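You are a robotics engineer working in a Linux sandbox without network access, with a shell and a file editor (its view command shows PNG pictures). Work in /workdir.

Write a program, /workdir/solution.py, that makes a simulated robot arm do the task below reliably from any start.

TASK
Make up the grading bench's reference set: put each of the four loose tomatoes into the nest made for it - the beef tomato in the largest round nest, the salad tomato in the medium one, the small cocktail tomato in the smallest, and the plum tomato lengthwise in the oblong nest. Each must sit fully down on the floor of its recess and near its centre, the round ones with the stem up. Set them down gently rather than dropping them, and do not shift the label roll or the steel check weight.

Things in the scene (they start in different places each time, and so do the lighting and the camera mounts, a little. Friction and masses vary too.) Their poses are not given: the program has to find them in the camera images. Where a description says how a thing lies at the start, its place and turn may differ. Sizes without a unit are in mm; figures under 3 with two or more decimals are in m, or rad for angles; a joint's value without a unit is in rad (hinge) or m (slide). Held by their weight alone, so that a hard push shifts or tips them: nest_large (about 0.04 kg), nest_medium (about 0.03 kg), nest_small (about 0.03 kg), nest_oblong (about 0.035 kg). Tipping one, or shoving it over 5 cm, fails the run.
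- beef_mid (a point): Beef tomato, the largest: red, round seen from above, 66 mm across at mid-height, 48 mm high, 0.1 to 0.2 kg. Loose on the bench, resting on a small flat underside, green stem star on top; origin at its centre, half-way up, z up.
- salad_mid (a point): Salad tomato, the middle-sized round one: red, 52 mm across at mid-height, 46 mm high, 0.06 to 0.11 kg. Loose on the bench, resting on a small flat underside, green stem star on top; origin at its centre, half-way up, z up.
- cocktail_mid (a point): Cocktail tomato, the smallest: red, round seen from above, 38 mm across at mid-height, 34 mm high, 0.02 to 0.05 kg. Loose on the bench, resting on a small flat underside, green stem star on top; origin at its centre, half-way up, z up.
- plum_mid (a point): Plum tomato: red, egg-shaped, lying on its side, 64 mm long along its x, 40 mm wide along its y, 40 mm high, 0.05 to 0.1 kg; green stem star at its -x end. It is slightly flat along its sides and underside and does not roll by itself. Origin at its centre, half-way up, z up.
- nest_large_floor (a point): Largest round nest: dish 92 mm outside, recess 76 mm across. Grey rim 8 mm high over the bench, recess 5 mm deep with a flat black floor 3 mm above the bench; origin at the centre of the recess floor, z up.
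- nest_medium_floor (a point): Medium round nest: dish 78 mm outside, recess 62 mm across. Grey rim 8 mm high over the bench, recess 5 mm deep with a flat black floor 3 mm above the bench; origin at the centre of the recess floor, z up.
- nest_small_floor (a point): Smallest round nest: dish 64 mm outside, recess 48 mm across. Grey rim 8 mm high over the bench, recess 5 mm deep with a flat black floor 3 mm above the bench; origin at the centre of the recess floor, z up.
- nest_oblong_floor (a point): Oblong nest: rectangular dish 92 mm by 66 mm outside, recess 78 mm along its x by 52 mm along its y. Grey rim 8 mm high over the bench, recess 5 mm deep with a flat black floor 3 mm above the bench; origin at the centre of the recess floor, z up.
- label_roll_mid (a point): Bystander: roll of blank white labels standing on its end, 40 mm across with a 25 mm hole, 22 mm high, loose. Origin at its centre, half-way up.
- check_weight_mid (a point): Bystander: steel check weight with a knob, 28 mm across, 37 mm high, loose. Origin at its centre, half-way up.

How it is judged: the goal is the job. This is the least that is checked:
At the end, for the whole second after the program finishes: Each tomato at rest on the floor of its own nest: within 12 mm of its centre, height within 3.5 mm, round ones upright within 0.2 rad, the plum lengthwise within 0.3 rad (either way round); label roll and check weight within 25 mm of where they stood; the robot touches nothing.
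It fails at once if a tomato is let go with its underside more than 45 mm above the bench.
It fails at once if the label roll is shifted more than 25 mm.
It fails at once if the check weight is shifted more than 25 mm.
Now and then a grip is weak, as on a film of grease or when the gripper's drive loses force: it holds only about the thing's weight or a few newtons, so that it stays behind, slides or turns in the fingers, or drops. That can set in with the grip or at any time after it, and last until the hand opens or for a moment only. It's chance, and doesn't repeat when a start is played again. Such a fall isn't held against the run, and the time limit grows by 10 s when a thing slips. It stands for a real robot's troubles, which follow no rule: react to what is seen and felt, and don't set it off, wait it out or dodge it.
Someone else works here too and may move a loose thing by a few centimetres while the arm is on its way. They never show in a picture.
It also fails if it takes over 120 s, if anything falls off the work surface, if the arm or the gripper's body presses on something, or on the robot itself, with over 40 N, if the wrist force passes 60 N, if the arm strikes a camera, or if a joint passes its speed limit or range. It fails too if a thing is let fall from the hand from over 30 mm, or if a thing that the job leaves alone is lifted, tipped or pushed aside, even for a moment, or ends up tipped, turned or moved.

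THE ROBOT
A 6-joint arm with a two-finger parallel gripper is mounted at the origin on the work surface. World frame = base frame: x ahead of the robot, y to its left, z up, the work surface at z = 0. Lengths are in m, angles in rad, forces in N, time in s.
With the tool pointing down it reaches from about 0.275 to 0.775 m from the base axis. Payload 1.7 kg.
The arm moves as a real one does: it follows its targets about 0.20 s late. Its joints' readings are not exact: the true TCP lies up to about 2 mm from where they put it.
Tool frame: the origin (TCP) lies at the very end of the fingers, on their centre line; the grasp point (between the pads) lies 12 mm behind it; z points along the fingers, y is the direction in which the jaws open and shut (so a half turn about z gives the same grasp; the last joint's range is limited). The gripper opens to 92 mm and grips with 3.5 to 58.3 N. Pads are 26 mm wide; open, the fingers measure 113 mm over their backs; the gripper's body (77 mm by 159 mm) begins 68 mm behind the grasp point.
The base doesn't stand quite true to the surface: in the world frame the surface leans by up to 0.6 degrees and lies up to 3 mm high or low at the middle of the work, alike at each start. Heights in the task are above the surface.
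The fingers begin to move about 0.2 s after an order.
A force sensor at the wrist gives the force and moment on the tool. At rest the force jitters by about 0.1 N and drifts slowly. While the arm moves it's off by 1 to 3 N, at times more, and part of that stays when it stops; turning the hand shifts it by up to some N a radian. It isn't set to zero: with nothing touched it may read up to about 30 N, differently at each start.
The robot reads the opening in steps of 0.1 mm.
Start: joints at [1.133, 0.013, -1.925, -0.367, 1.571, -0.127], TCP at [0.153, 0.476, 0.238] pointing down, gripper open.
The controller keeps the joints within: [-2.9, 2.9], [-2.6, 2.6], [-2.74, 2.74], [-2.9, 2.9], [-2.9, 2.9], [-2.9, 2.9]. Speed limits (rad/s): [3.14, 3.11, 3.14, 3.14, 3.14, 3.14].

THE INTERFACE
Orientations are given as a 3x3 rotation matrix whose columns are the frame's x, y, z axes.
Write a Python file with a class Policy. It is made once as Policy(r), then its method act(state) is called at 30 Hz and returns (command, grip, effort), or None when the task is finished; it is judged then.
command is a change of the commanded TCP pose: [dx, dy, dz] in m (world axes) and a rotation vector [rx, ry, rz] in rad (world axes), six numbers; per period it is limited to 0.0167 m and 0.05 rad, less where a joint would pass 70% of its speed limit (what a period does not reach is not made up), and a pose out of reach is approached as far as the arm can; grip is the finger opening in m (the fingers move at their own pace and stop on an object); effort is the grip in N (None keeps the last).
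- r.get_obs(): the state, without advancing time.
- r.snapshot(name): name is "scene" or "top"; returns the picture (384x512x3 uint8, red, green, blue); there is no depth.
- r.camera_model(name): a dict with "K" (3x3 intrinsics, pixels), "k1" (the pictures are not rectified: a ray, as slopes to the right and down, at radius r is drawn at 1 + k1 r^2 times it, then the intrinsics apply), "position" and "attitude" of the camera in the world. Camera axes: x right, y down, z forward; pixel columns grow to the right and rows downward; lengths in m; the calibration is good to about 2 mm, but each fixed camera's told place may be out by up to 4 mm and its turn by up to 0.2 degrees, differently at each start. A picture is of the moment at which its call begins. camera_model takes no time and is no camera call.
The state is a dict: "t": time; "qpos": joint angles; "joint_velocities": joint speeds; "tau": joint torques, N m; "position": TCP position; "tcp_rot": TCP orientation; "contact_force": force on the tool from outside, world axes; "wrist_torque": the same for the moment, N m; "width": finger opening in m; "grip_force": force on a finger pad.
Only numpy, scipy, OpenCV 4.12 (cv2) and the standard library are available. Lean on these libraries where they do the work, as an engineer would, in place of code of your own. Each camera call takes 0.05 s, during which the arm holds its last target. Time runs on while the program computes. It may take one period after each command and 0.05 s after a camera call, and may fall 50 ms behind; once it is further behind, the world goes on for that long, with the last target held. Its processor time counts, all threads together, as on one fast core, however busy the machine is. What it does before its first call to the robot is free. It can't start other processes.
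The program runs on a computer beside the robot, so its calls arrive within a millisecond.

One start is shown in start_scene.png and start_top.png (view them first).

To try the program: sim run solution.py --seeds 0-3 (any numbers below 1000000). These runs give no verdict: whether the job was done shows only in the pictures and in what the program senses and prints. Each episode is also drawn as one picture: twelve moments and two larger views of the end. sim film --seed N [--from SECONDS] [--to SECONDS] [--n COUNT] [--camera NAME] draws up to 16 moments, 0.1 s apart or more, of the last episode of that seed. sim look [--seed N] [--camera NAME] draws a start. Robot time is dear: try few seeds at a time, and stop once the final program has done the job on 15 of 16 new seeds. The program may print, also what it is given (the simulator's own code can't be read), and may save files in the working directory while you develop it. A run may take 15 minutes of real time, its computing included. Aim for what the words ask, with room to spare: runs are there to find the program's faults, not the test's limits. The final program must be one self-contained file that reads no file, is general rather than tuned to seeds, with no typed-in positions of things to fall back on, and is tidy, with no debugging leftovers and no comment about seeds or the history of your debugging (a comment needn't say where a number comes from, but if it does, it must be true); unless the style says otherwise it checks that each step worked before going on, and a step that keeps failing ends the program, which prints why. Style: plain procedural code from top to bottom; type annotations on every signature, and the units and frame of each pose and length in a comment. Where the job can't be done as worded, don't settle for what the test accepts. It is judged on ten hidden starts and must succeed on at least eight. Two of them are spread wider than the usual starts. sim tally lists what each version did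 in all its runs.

View /workdir/start_scene.png

View /workdir/start_top.png

```bash
cd /workdir; ls -la; sim --help; sim run --help; sim look --help; sim film --help; python3 -c "import cv2,scipy,numpy,sys;print(sys.version,scipy.__version__,numpy.__version__)"; nproc
```

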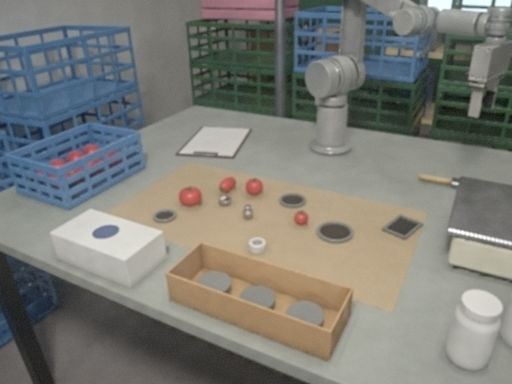

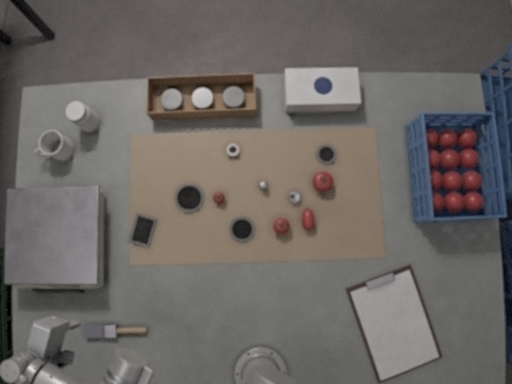

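```text
total 508
drwxr-xr-x  3 agent agent   4096 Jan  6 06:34 .
drwxr-xr-x 23 root  root    4096 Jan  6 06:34 ..
drwxr-xr-x  2 agent agent   4096 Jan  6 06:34 pics
-rw-r--r--  1 agent agent 265703 Jan  1  1970 start_scene.png
-rw-r--r--  1 agent agent 239553 Jan  1  1970 start_top.png
usage: sim [-h] {run,look,film,tally} ...

positional arguments:
  {run,look,film,tally}

options:
  -h, --help            show this help message and exit
usage: sim run [-h] [--seeds SEEDS] [--film] program

positional arguments:
  program

options:
  -h, --help     show this help message and exit
  --seeds SEEDS
  --film
usage: sim look [-h] [--seed SEED] [--camera CAMERA]

options:
  -h, --help       show this help message and exit
  --seed SEED
  --camera CAMERA
usage: sim film [-h] [--seed SEED] [--from START] [--to STOP] [--n N]
                [--camera CAMERA]

options:
  -h, --help       show this help message and exit
  --seed SEED
  --from START
  --to STOP
  --n N
  --camera CAMERA
3.13.15 (main, Aug  5 2026, 12:25:43) [GCC 15.3.0] 1.16.1 2.3.5
4
```

```bash
cd /workdir; for s in 0 1 2 3 4 5 6 7; do sim look --seed $s --camera top; sim look --seed $s --camera scene; done; ls pics
cat > probe.py <<'E'
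import numpy as np, pickle, cv2, time,os
class Policy:
    def __init__(s,r):
        s.r=r
        d={n:(r.snapshot(n),r.camera_model(n)) for n in('top','scene')}
        print({n:d[n][1] for n in d}); print(r.get_obs())
        os.makedirs('data',exist_ok=True)
        pickle.dump(d,open('data/d%d.pkl'%len(os.listdir('data')),'wb'))
    def act(s,st): return None
E
sim run probe.py --seeds 0-1
```

```text
picture: /workdir/pics/look_1.png
picture: /workdir/pics/look_2.png
picture: /workdir/pics/look_3.png
picture: /workdir/pics/look_4.png
picture: /workdir/pics/look_5.png
picture: /workdir/pics/look_6.png
picture: /workdir/pics/look_7.png
picture: /workdir/pics/look_8.png
picture: /workdir/pics/look_9.png
picture: /workdir/pics/look_10.png
picture: /workdir/pics/look_11.png
picture: /workdir/pics/look_12.png
picture: /workdir/pics/look_13.png
picture: /workdir/pics/look_14.png
picture: /workdir/pics/look_15.png
picture: /workdir/pics/look_16.png
look_1.png
look_10.png
look_11.png
look_12.png
look_13.png
look_14.png
look_15.png
look_16.png
look_2.png
look_3.png
look_4.png
look_5.png
look_6.png
look_7.png
look_8.png
look_9.png
seed 0: ran (1.4 s)
  peaks (forces smoothed over 0.04 s; joint_speed as a share of its limit): {'wrist_N': 0.01, 'joint_speed': 0.0}
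  printed:
    {'top': {'K': array([[386.63079813,   0.        , 250.19635444],
           [  0.        , 386.63079813, 194.98386824],
           [  0.        ,   0.        ,   1.        ]]), 'k1': -0.1272204894518022, 'position': array([ 0.36963446, -0.0022741 ,  1.18059765]), 'attitude': array([[-0.00590945, -0.98967952,  0.14317654],
           [-0.99994965,  0.00468714, -0.00887286],
           [ 0.0081102 , -0.14322177, -0.98965739]])}, 'scene': {'K': array([[421.35793788,   0.        , 266.95902623],
           [  0.        , 421.35793788, 188.7131557 ],
           [  0.        ,   0.        ,   1.        ]]), 'k1': -0.049194037184448446, 'position': array([1.39832272, 0.4765643 , 0.60838457]), 'attitude': array([[-4.74963841e-01,  4.33792841e-01, -7.65658619e-01],
           [ 8.80005014e-01,  2.34846655e-01, -4.12841645e-01],
           [ 7.24615473e-04, -8.69868277e-01, -4.93283545e-01]])}}
    {'t': 0.1, 'qpos': array([ 1.13319252,  0.01330248, -1.92602024, -0.36720125,  1.5707935 ,
           -0.12680074]), 'joint_velocities': array([ 1.82378214e-03, -8.08957908e-04, -4.20958931e-04,  1.01850734e-04,
           -8.00635062e-05,  4.00036435e-03]), 'tau': array([ 8.91897587e-03, -1.75896153e+01,  1.31295929e+01, -3.17028308e+00,
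           -1.27012484e-03,  5.64236711e-03]), 'position': array([0.15278741, 0.47579921, 0.23794531]), 'tcp_rot': array([[ 3.05822963e-01,  9.52088233e-01, -5.58999190e-04],
           [ 9.52087489e-01, -3.05823429e-01, -1.20147830e-03],
           [-1.31486840e-03, -1.64776483e-04, -9.99999122e-01]]), 'contact_force': array([ 2.64113447,  4.95397152, -8.350957  ]), 'wrist_torque': array([ 0.12410314, -0.15309511, -0.06185585]), 'grip_force': 0.0, 'width': 0.09190999999999999}
seed 1: ran (1.4 s)
  peaks (forces smoothed over 0.04 s; joint_speed as a share of its limit): {'wrist_N': 0.01, 'joint_speed': 0.0}
  printed:
    {'top': {'K': array([[386.63079813,   0.        , 250.19635444],
           [  0.        , 386.63079813, 194.98386824],
           [  0.        ,   0.        ,   1.        ]]), 'k1': -0.1272204894518022, 'position': array([0.35456858, 0.00768125, 1.20316254]), 'attitude': array([[-0.02004118, -0.9882027 ,  0.15183472],
           [-0.99979269,  0.01926252, -0.00659764],
           [ 0.00359508, -0.15193547, -0.98838388]])}, 'scene': {'K': array([[421.35793788,   0.        , 266.95902623],
           [  0.        , 421.35793788, 188.7131557 ],
           [  0.        ,   0.        ,   1.        ]]), 'k1': -0.049194037184448446, 'position': array([1.4003047 , 0.45434456, 0.57206306]), 'attitude': array([[-0.44956635,  0.4254812 , -0.78540171],
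           [ 0.89324621,  0.21526313, -0.39468087],
           [ 0.00113874, -0.87899234, -0.47683453]])}}
    {'t': 0.1, 'qpos': array([ 1.13320601,  0.01330323, -1.92599482, -0.36721247,  1.57080579,
           -0.12682421]), 'joint_velocities': array([ 0.00040111,  0.00016653,  0.00012469,  0.00115865,  0.00075852,
           -0.00014617]), 'tau': array([ 2.98379723e-02, -1.75830963e+01,  1.31259884e+01, -3.16839539e+00,
            1.35146470e-02,  8.13160949e-03]), 'position': array([0.15278318, 0.47581247, 0.23795967]), 'tcp_rot': array([[ 3.05787787e-01,  9.52099533e-01, -5.54899174e-04],
           [ 9.52098838e-01, -3.05788241e-01, -1.16376672e-03],
           [-1.27770340e-03, -1.72453208e-04, -9.99999169e-01]]), 'contact_force': array([ 0.83177802, -4.83043124, -2.13246983]), 'wrist_torque': array([-0.04400884,  0.02790505, -0.06109657]), 'grip_force': 0.0, 'width': 0.09190999999999999}
2 run
```

```bash
cd /workdir; python3 -c "
import cv2,numpy as np
T=[cv2.imread(f'pics/look_{2*i+1}.png') for i in range(8)];S=[cv2.imread(f'pics/look_{2*i+2}.png') for i in range(8)]
print(T[0].shape)
T=[cv2.resize(t[90:300,100:420],None,fx=2.5,fy=2.5,interpolation=cv2.INTER_CUBIC) for t in T]
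S=[cv2.resize(t[130:340,100:450],None,fx=2.3,fy=2.3,interpolation=cv2.INTER_CUBIC) for t in S]
cv2.imwrite('T.png',np.vstack([np.hstack(T[i:i+2]) for i in range(0,8,2)]))
cv2.imwrite('S.png',np.vstack([np.hstack(S[i:i+2]) for i in range(0,8,2)]))
"
```

View /workdir/T.png

View /workdir/S.png

```text
(384, 512, 3)
```

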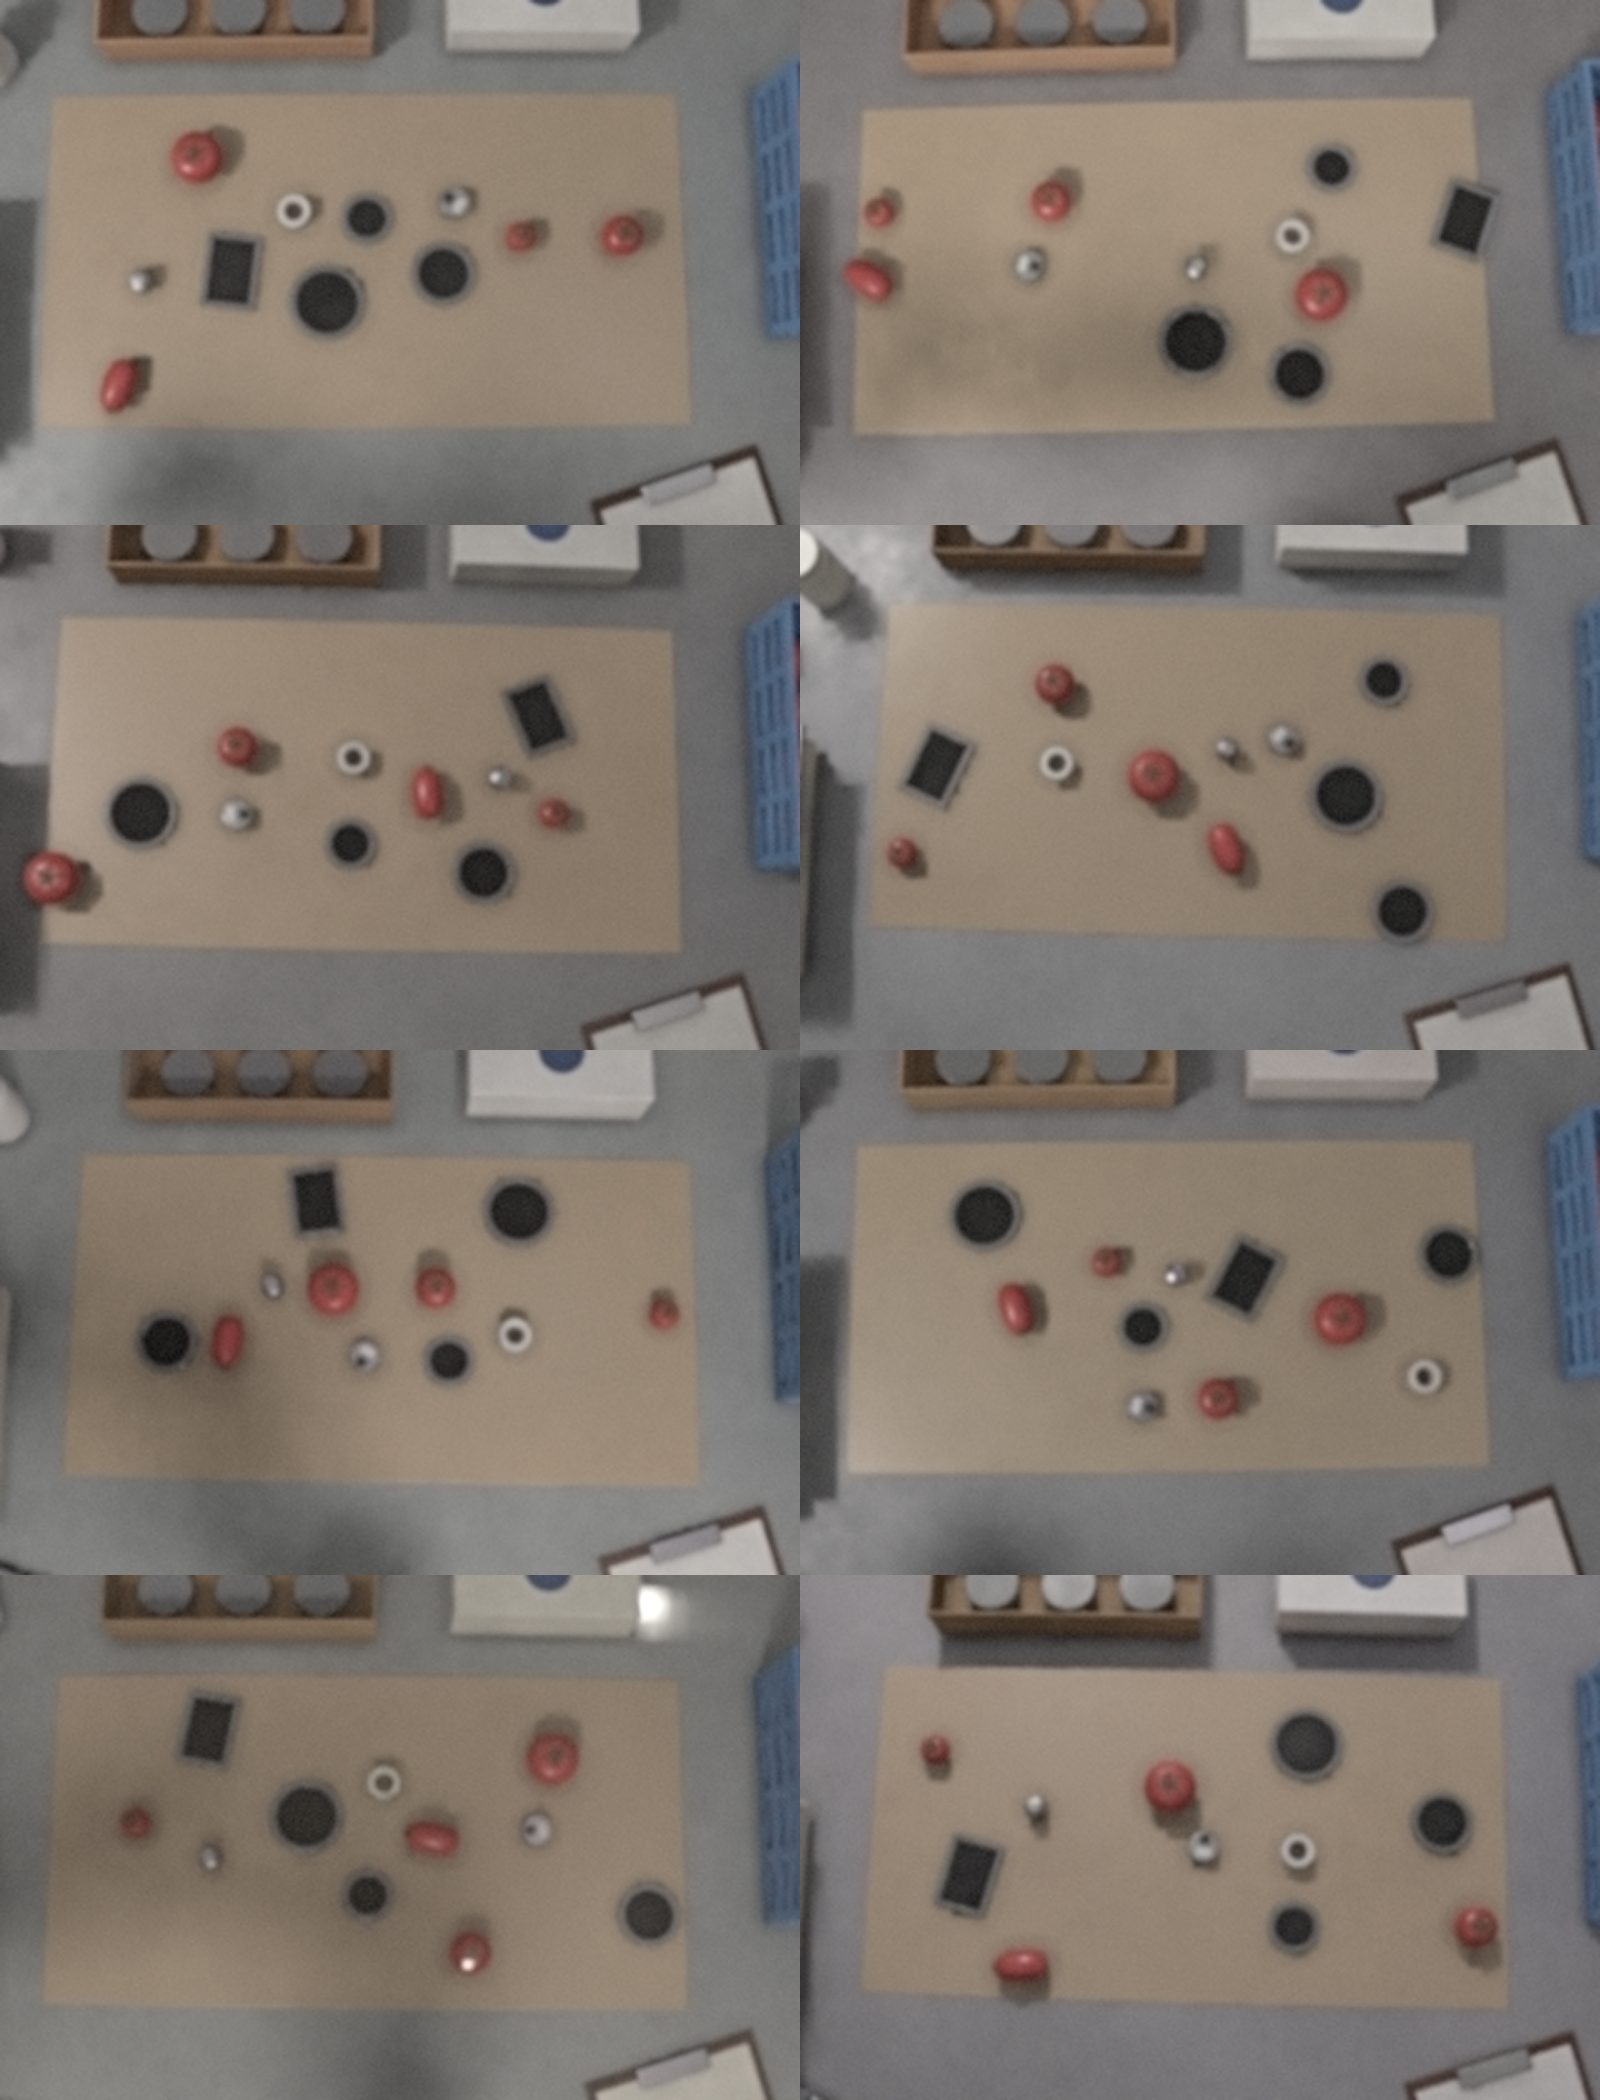

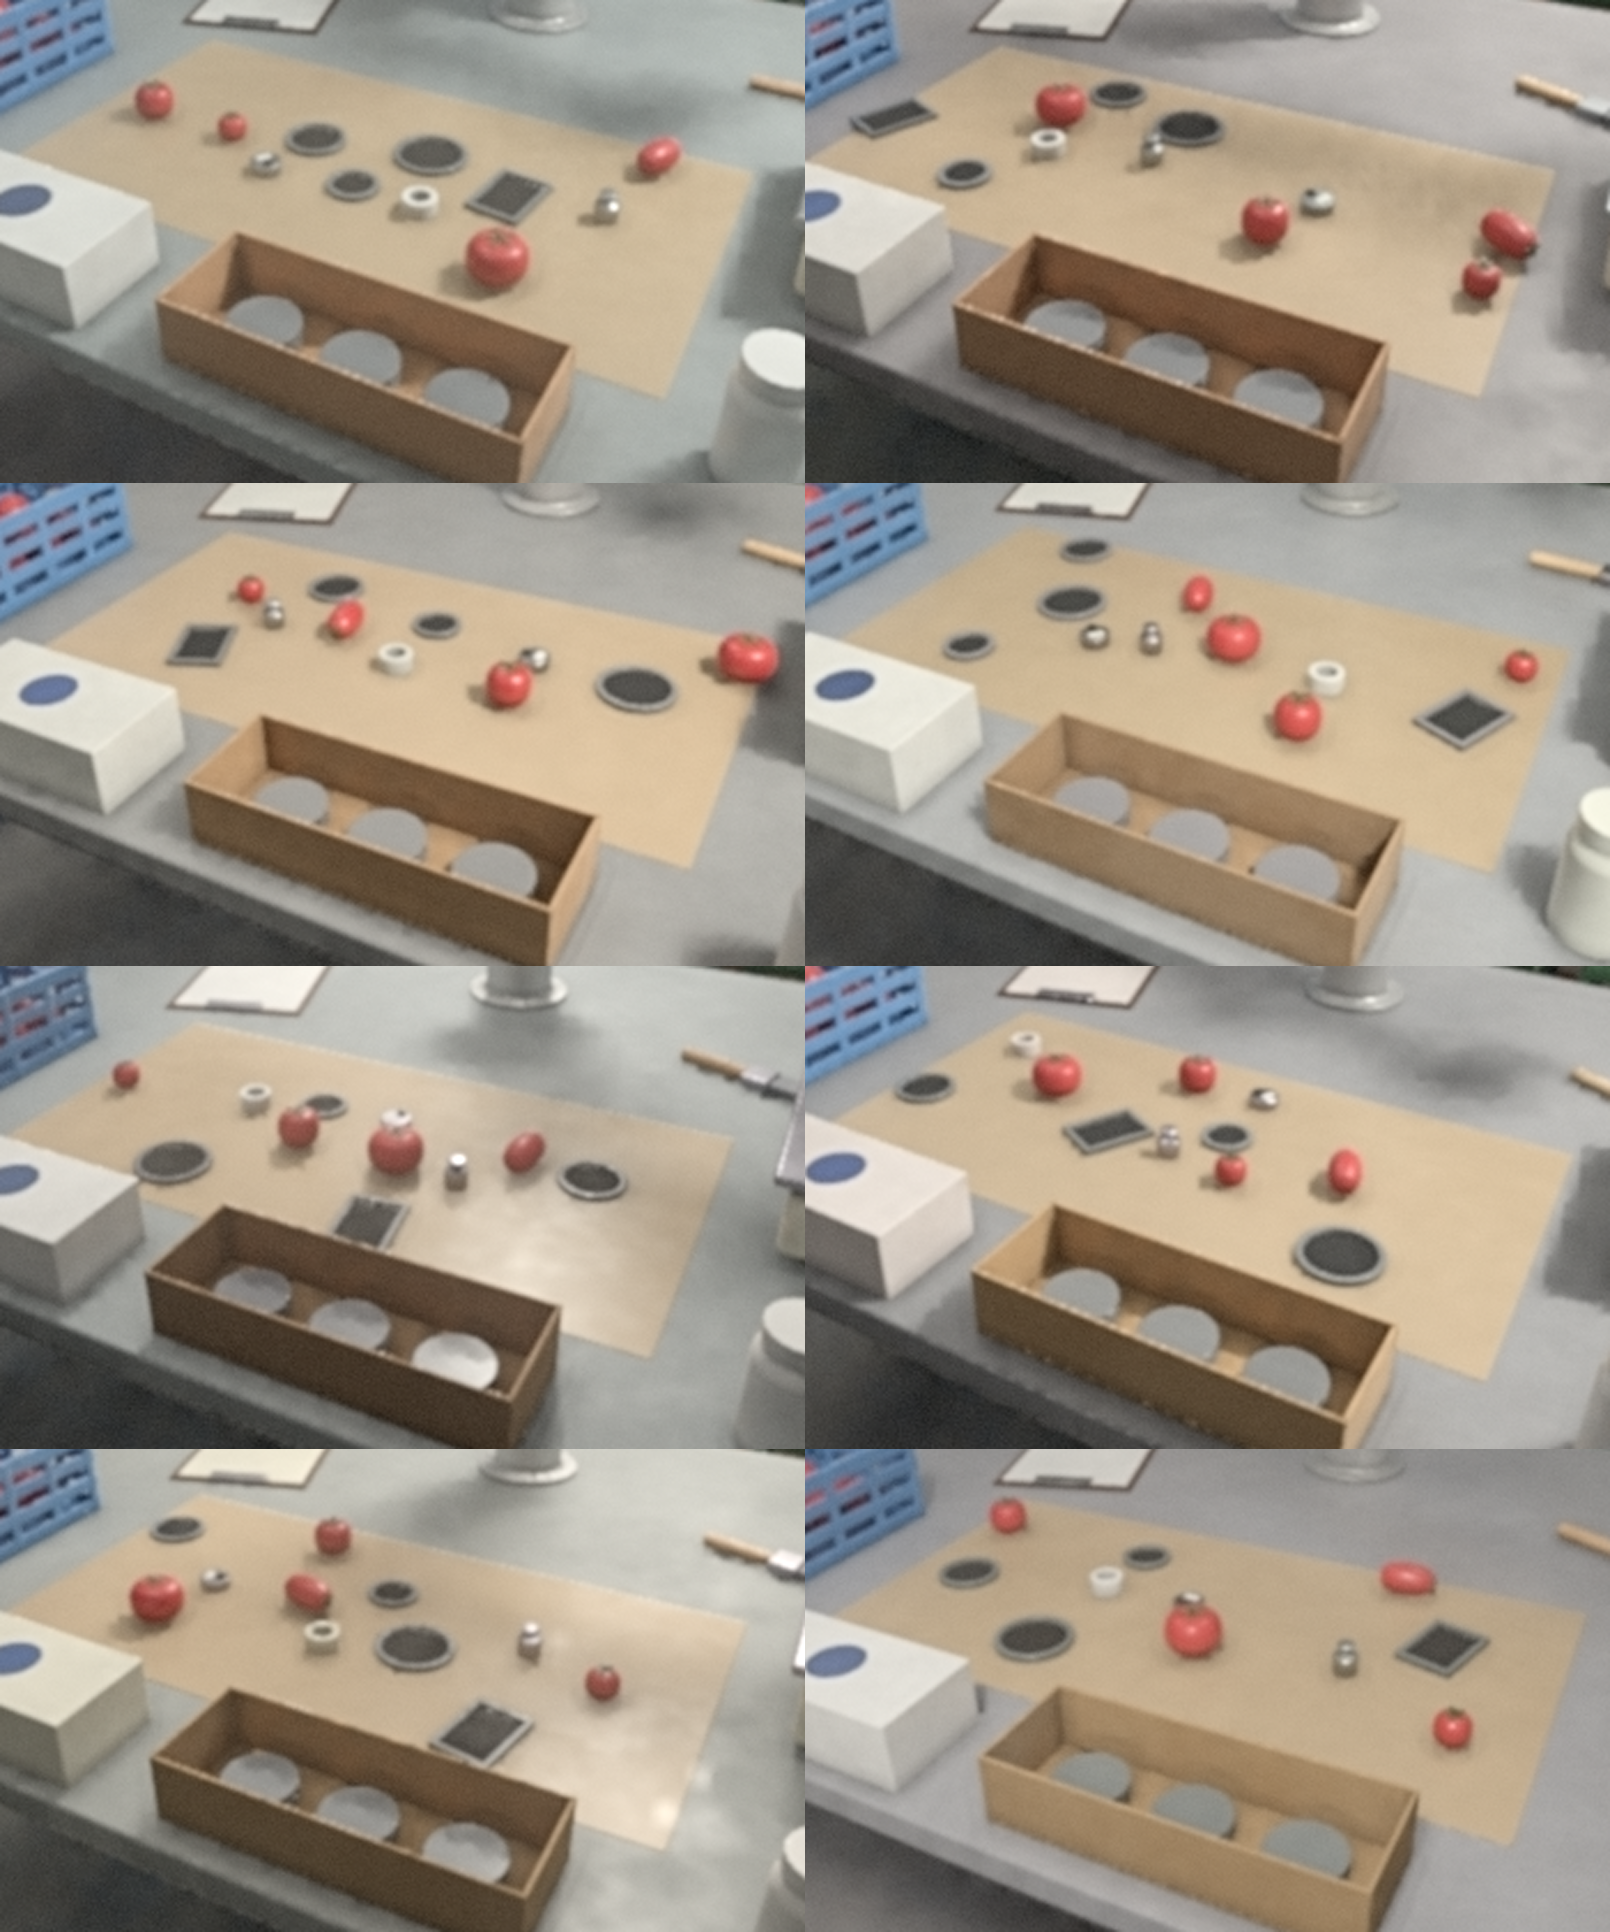

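```bash
cd /workdir; cat > exp1.py <<'E'
import numpy as np, pickle, cv2
from scipy.spatial.transform import Rotation as Ro
def down(y): return np.array([[np.cos(y),np.sin(y),0],[np.sin(y),-np.cos(y),0],[0,0,-1]])
class Policy:
    def __init__(s,r):
        s.r=r; s.st=r.get_obs(); s.p=s.st['position'].copy(); s.R=s.st['tcp_rot'].copy(); s.g=0.0; s.log=[]; s.im=[]; s.gen=s.run()
    def act(s,st):
        s.st=st; s.log.append((st,s.p.copy()))
        return next(s.gen,None)
    def move(s,p,yaw,v=0.3):
        d=np.array(p)-s.p; w=Ro.from_matrix(down(yaw)@s.R.T).as_rotvec()
        n=int(max(np.linalg.norm(d)/v*1.5,np.linalg.norm(w)/1.3*1.5,0.3)*30)
        u=np.linspace(0,1,n+1);u=u*u*(3-2*u)
        for k in np.diff(u):
            s.p=s.p+d*k
            yield np.r_[d*k,w*k],s.g,20
        s.R=down(yaw)
    def wait(s,n):
        for i in range(n): yield np.zeros(6),s.g,20
    def snap(s): s.im.append((s.st,s.r.snapshot('top'),s.r.snapshot('scene')))
    def run(s):
        s.snap()
        for x,y in[(0.62,0.33),(0.42,0.18),(0.40,-0.05),(0.40,-0.32),(0.66,-0.30),(0.67,0.0)]:
            yaw=np.arctan2(y,x)
            yield from s.move([x,y,0.09],yaw); yield from s.wait(12); s.snap()
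            print('err',(s.st['position']-s.p).round(4),s.st['qpos'].round(2))
            yield from s.move([x,y,0.014],yaw); yield from s.wait(12)
            f0=s.st['contact_force'][2]; F=[]
            while s.st['contact_force'][2]-f0<5 and s.p[2]>-0.02:
                s.p[2]-=0.0003; F.append(s.st['contact_force'][2]-f0)
                yield np.array([0,0,-0.0003,0,0,0]),s.g,20
            print(x,y,'touch',s.st['position'].round(4),s.p[2].round(4),np.round(F,1)[::3],np.round(F[-5:],1))
            s.snap()
            yield from s.move([x,y,0.09],yaw)
        pickle.dump((s.log,s.im,{n:s.r.camera_model(n) for n in('top','scene')}),open('exp1.pkl','wb'))
E
sim run exp1.py --seeds 0; sim run probe.py --seeds 2-15 | grep -c ran; ls pics data
```

```text
seed 0: stopped at 15.43 s: the force at the wrist passed 60 N (15.43 s)
  peaks (forces smoothed over 0.04 s; joint_speed as a share of its limit): {'wrist_N': 60.12, 'joint_speed': 0.39}
  printed:
    err [-0.0004  0.0004  0.0008] [ 0.4   0.82 -1.29 -0.54  1.57 -0.09]
    0.62 0.33 touch [ 0.6202  0.3303 -0.001 ] -0.0034 [ 0.   0.1  0.1  0.2  0.1 -0.  -0.   0.1  0.2 -0.1  0.   0.  -0.2 -0.
      0.  -0.1 -0.   0.1  0.1  0.4] [0.3 0.1 0.4 0.  0.4]
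    err [0.0008 0.0007 0.0001] [ 0.27  0.22 -2.29 -0.94  1.57 -0.14]
    0.42 0.18 touch [0.4202 0.1801 0.    ] -0.0022 [ 0.   0.2  0.  -0.   0.1  0.2 -0.1  0.2  0.   0.   0.1  0.1  0.2  0.
      0.2  0.1  0.2  0.2] [0.1 0.1 0.2 0.2 0.3]
    err [0.0001 0.0011 0.0001] [-0.28  0.08 -2.47 -0.98  1.57 -0.16]
    0.4 -0.05 touch [ 0.4002 -0.0498  0.0014] -0.001 [ 0.   0.1  0.   0.1  0.1 -0.   0.1  0.1 -0.2  0.2 -0.1 -0.  -0.1 -0.1
      0.   0.1  0. ] [0.1 0.1 0.1 0.  4.1]
seed 0 drawn, picture: /workdir/pics/film_3_0.png
1 run
14
data:
d0.pkl
d1.pkl
d10.pkl
d11.pkl
d12.pkl
d13.pkl
d14.pkl
d15.pkl
d2.pkl
d3.pkl
d4.pkl
d5.pkl
d6.pkl
d7.pkl
d8.pkl
d9.pkl

pics:
film_3_0.png
look_1.png
look_10.png
look_11.png
look_12.png
look_13.png
look_14.png
look_15.png
look_16.png
look_2.png
look_3.png
look_4.png
look_5.png
look_6.png
look_7.png
look_8.png
look_9.png
```

View /workdir/pics/film_3_0.png

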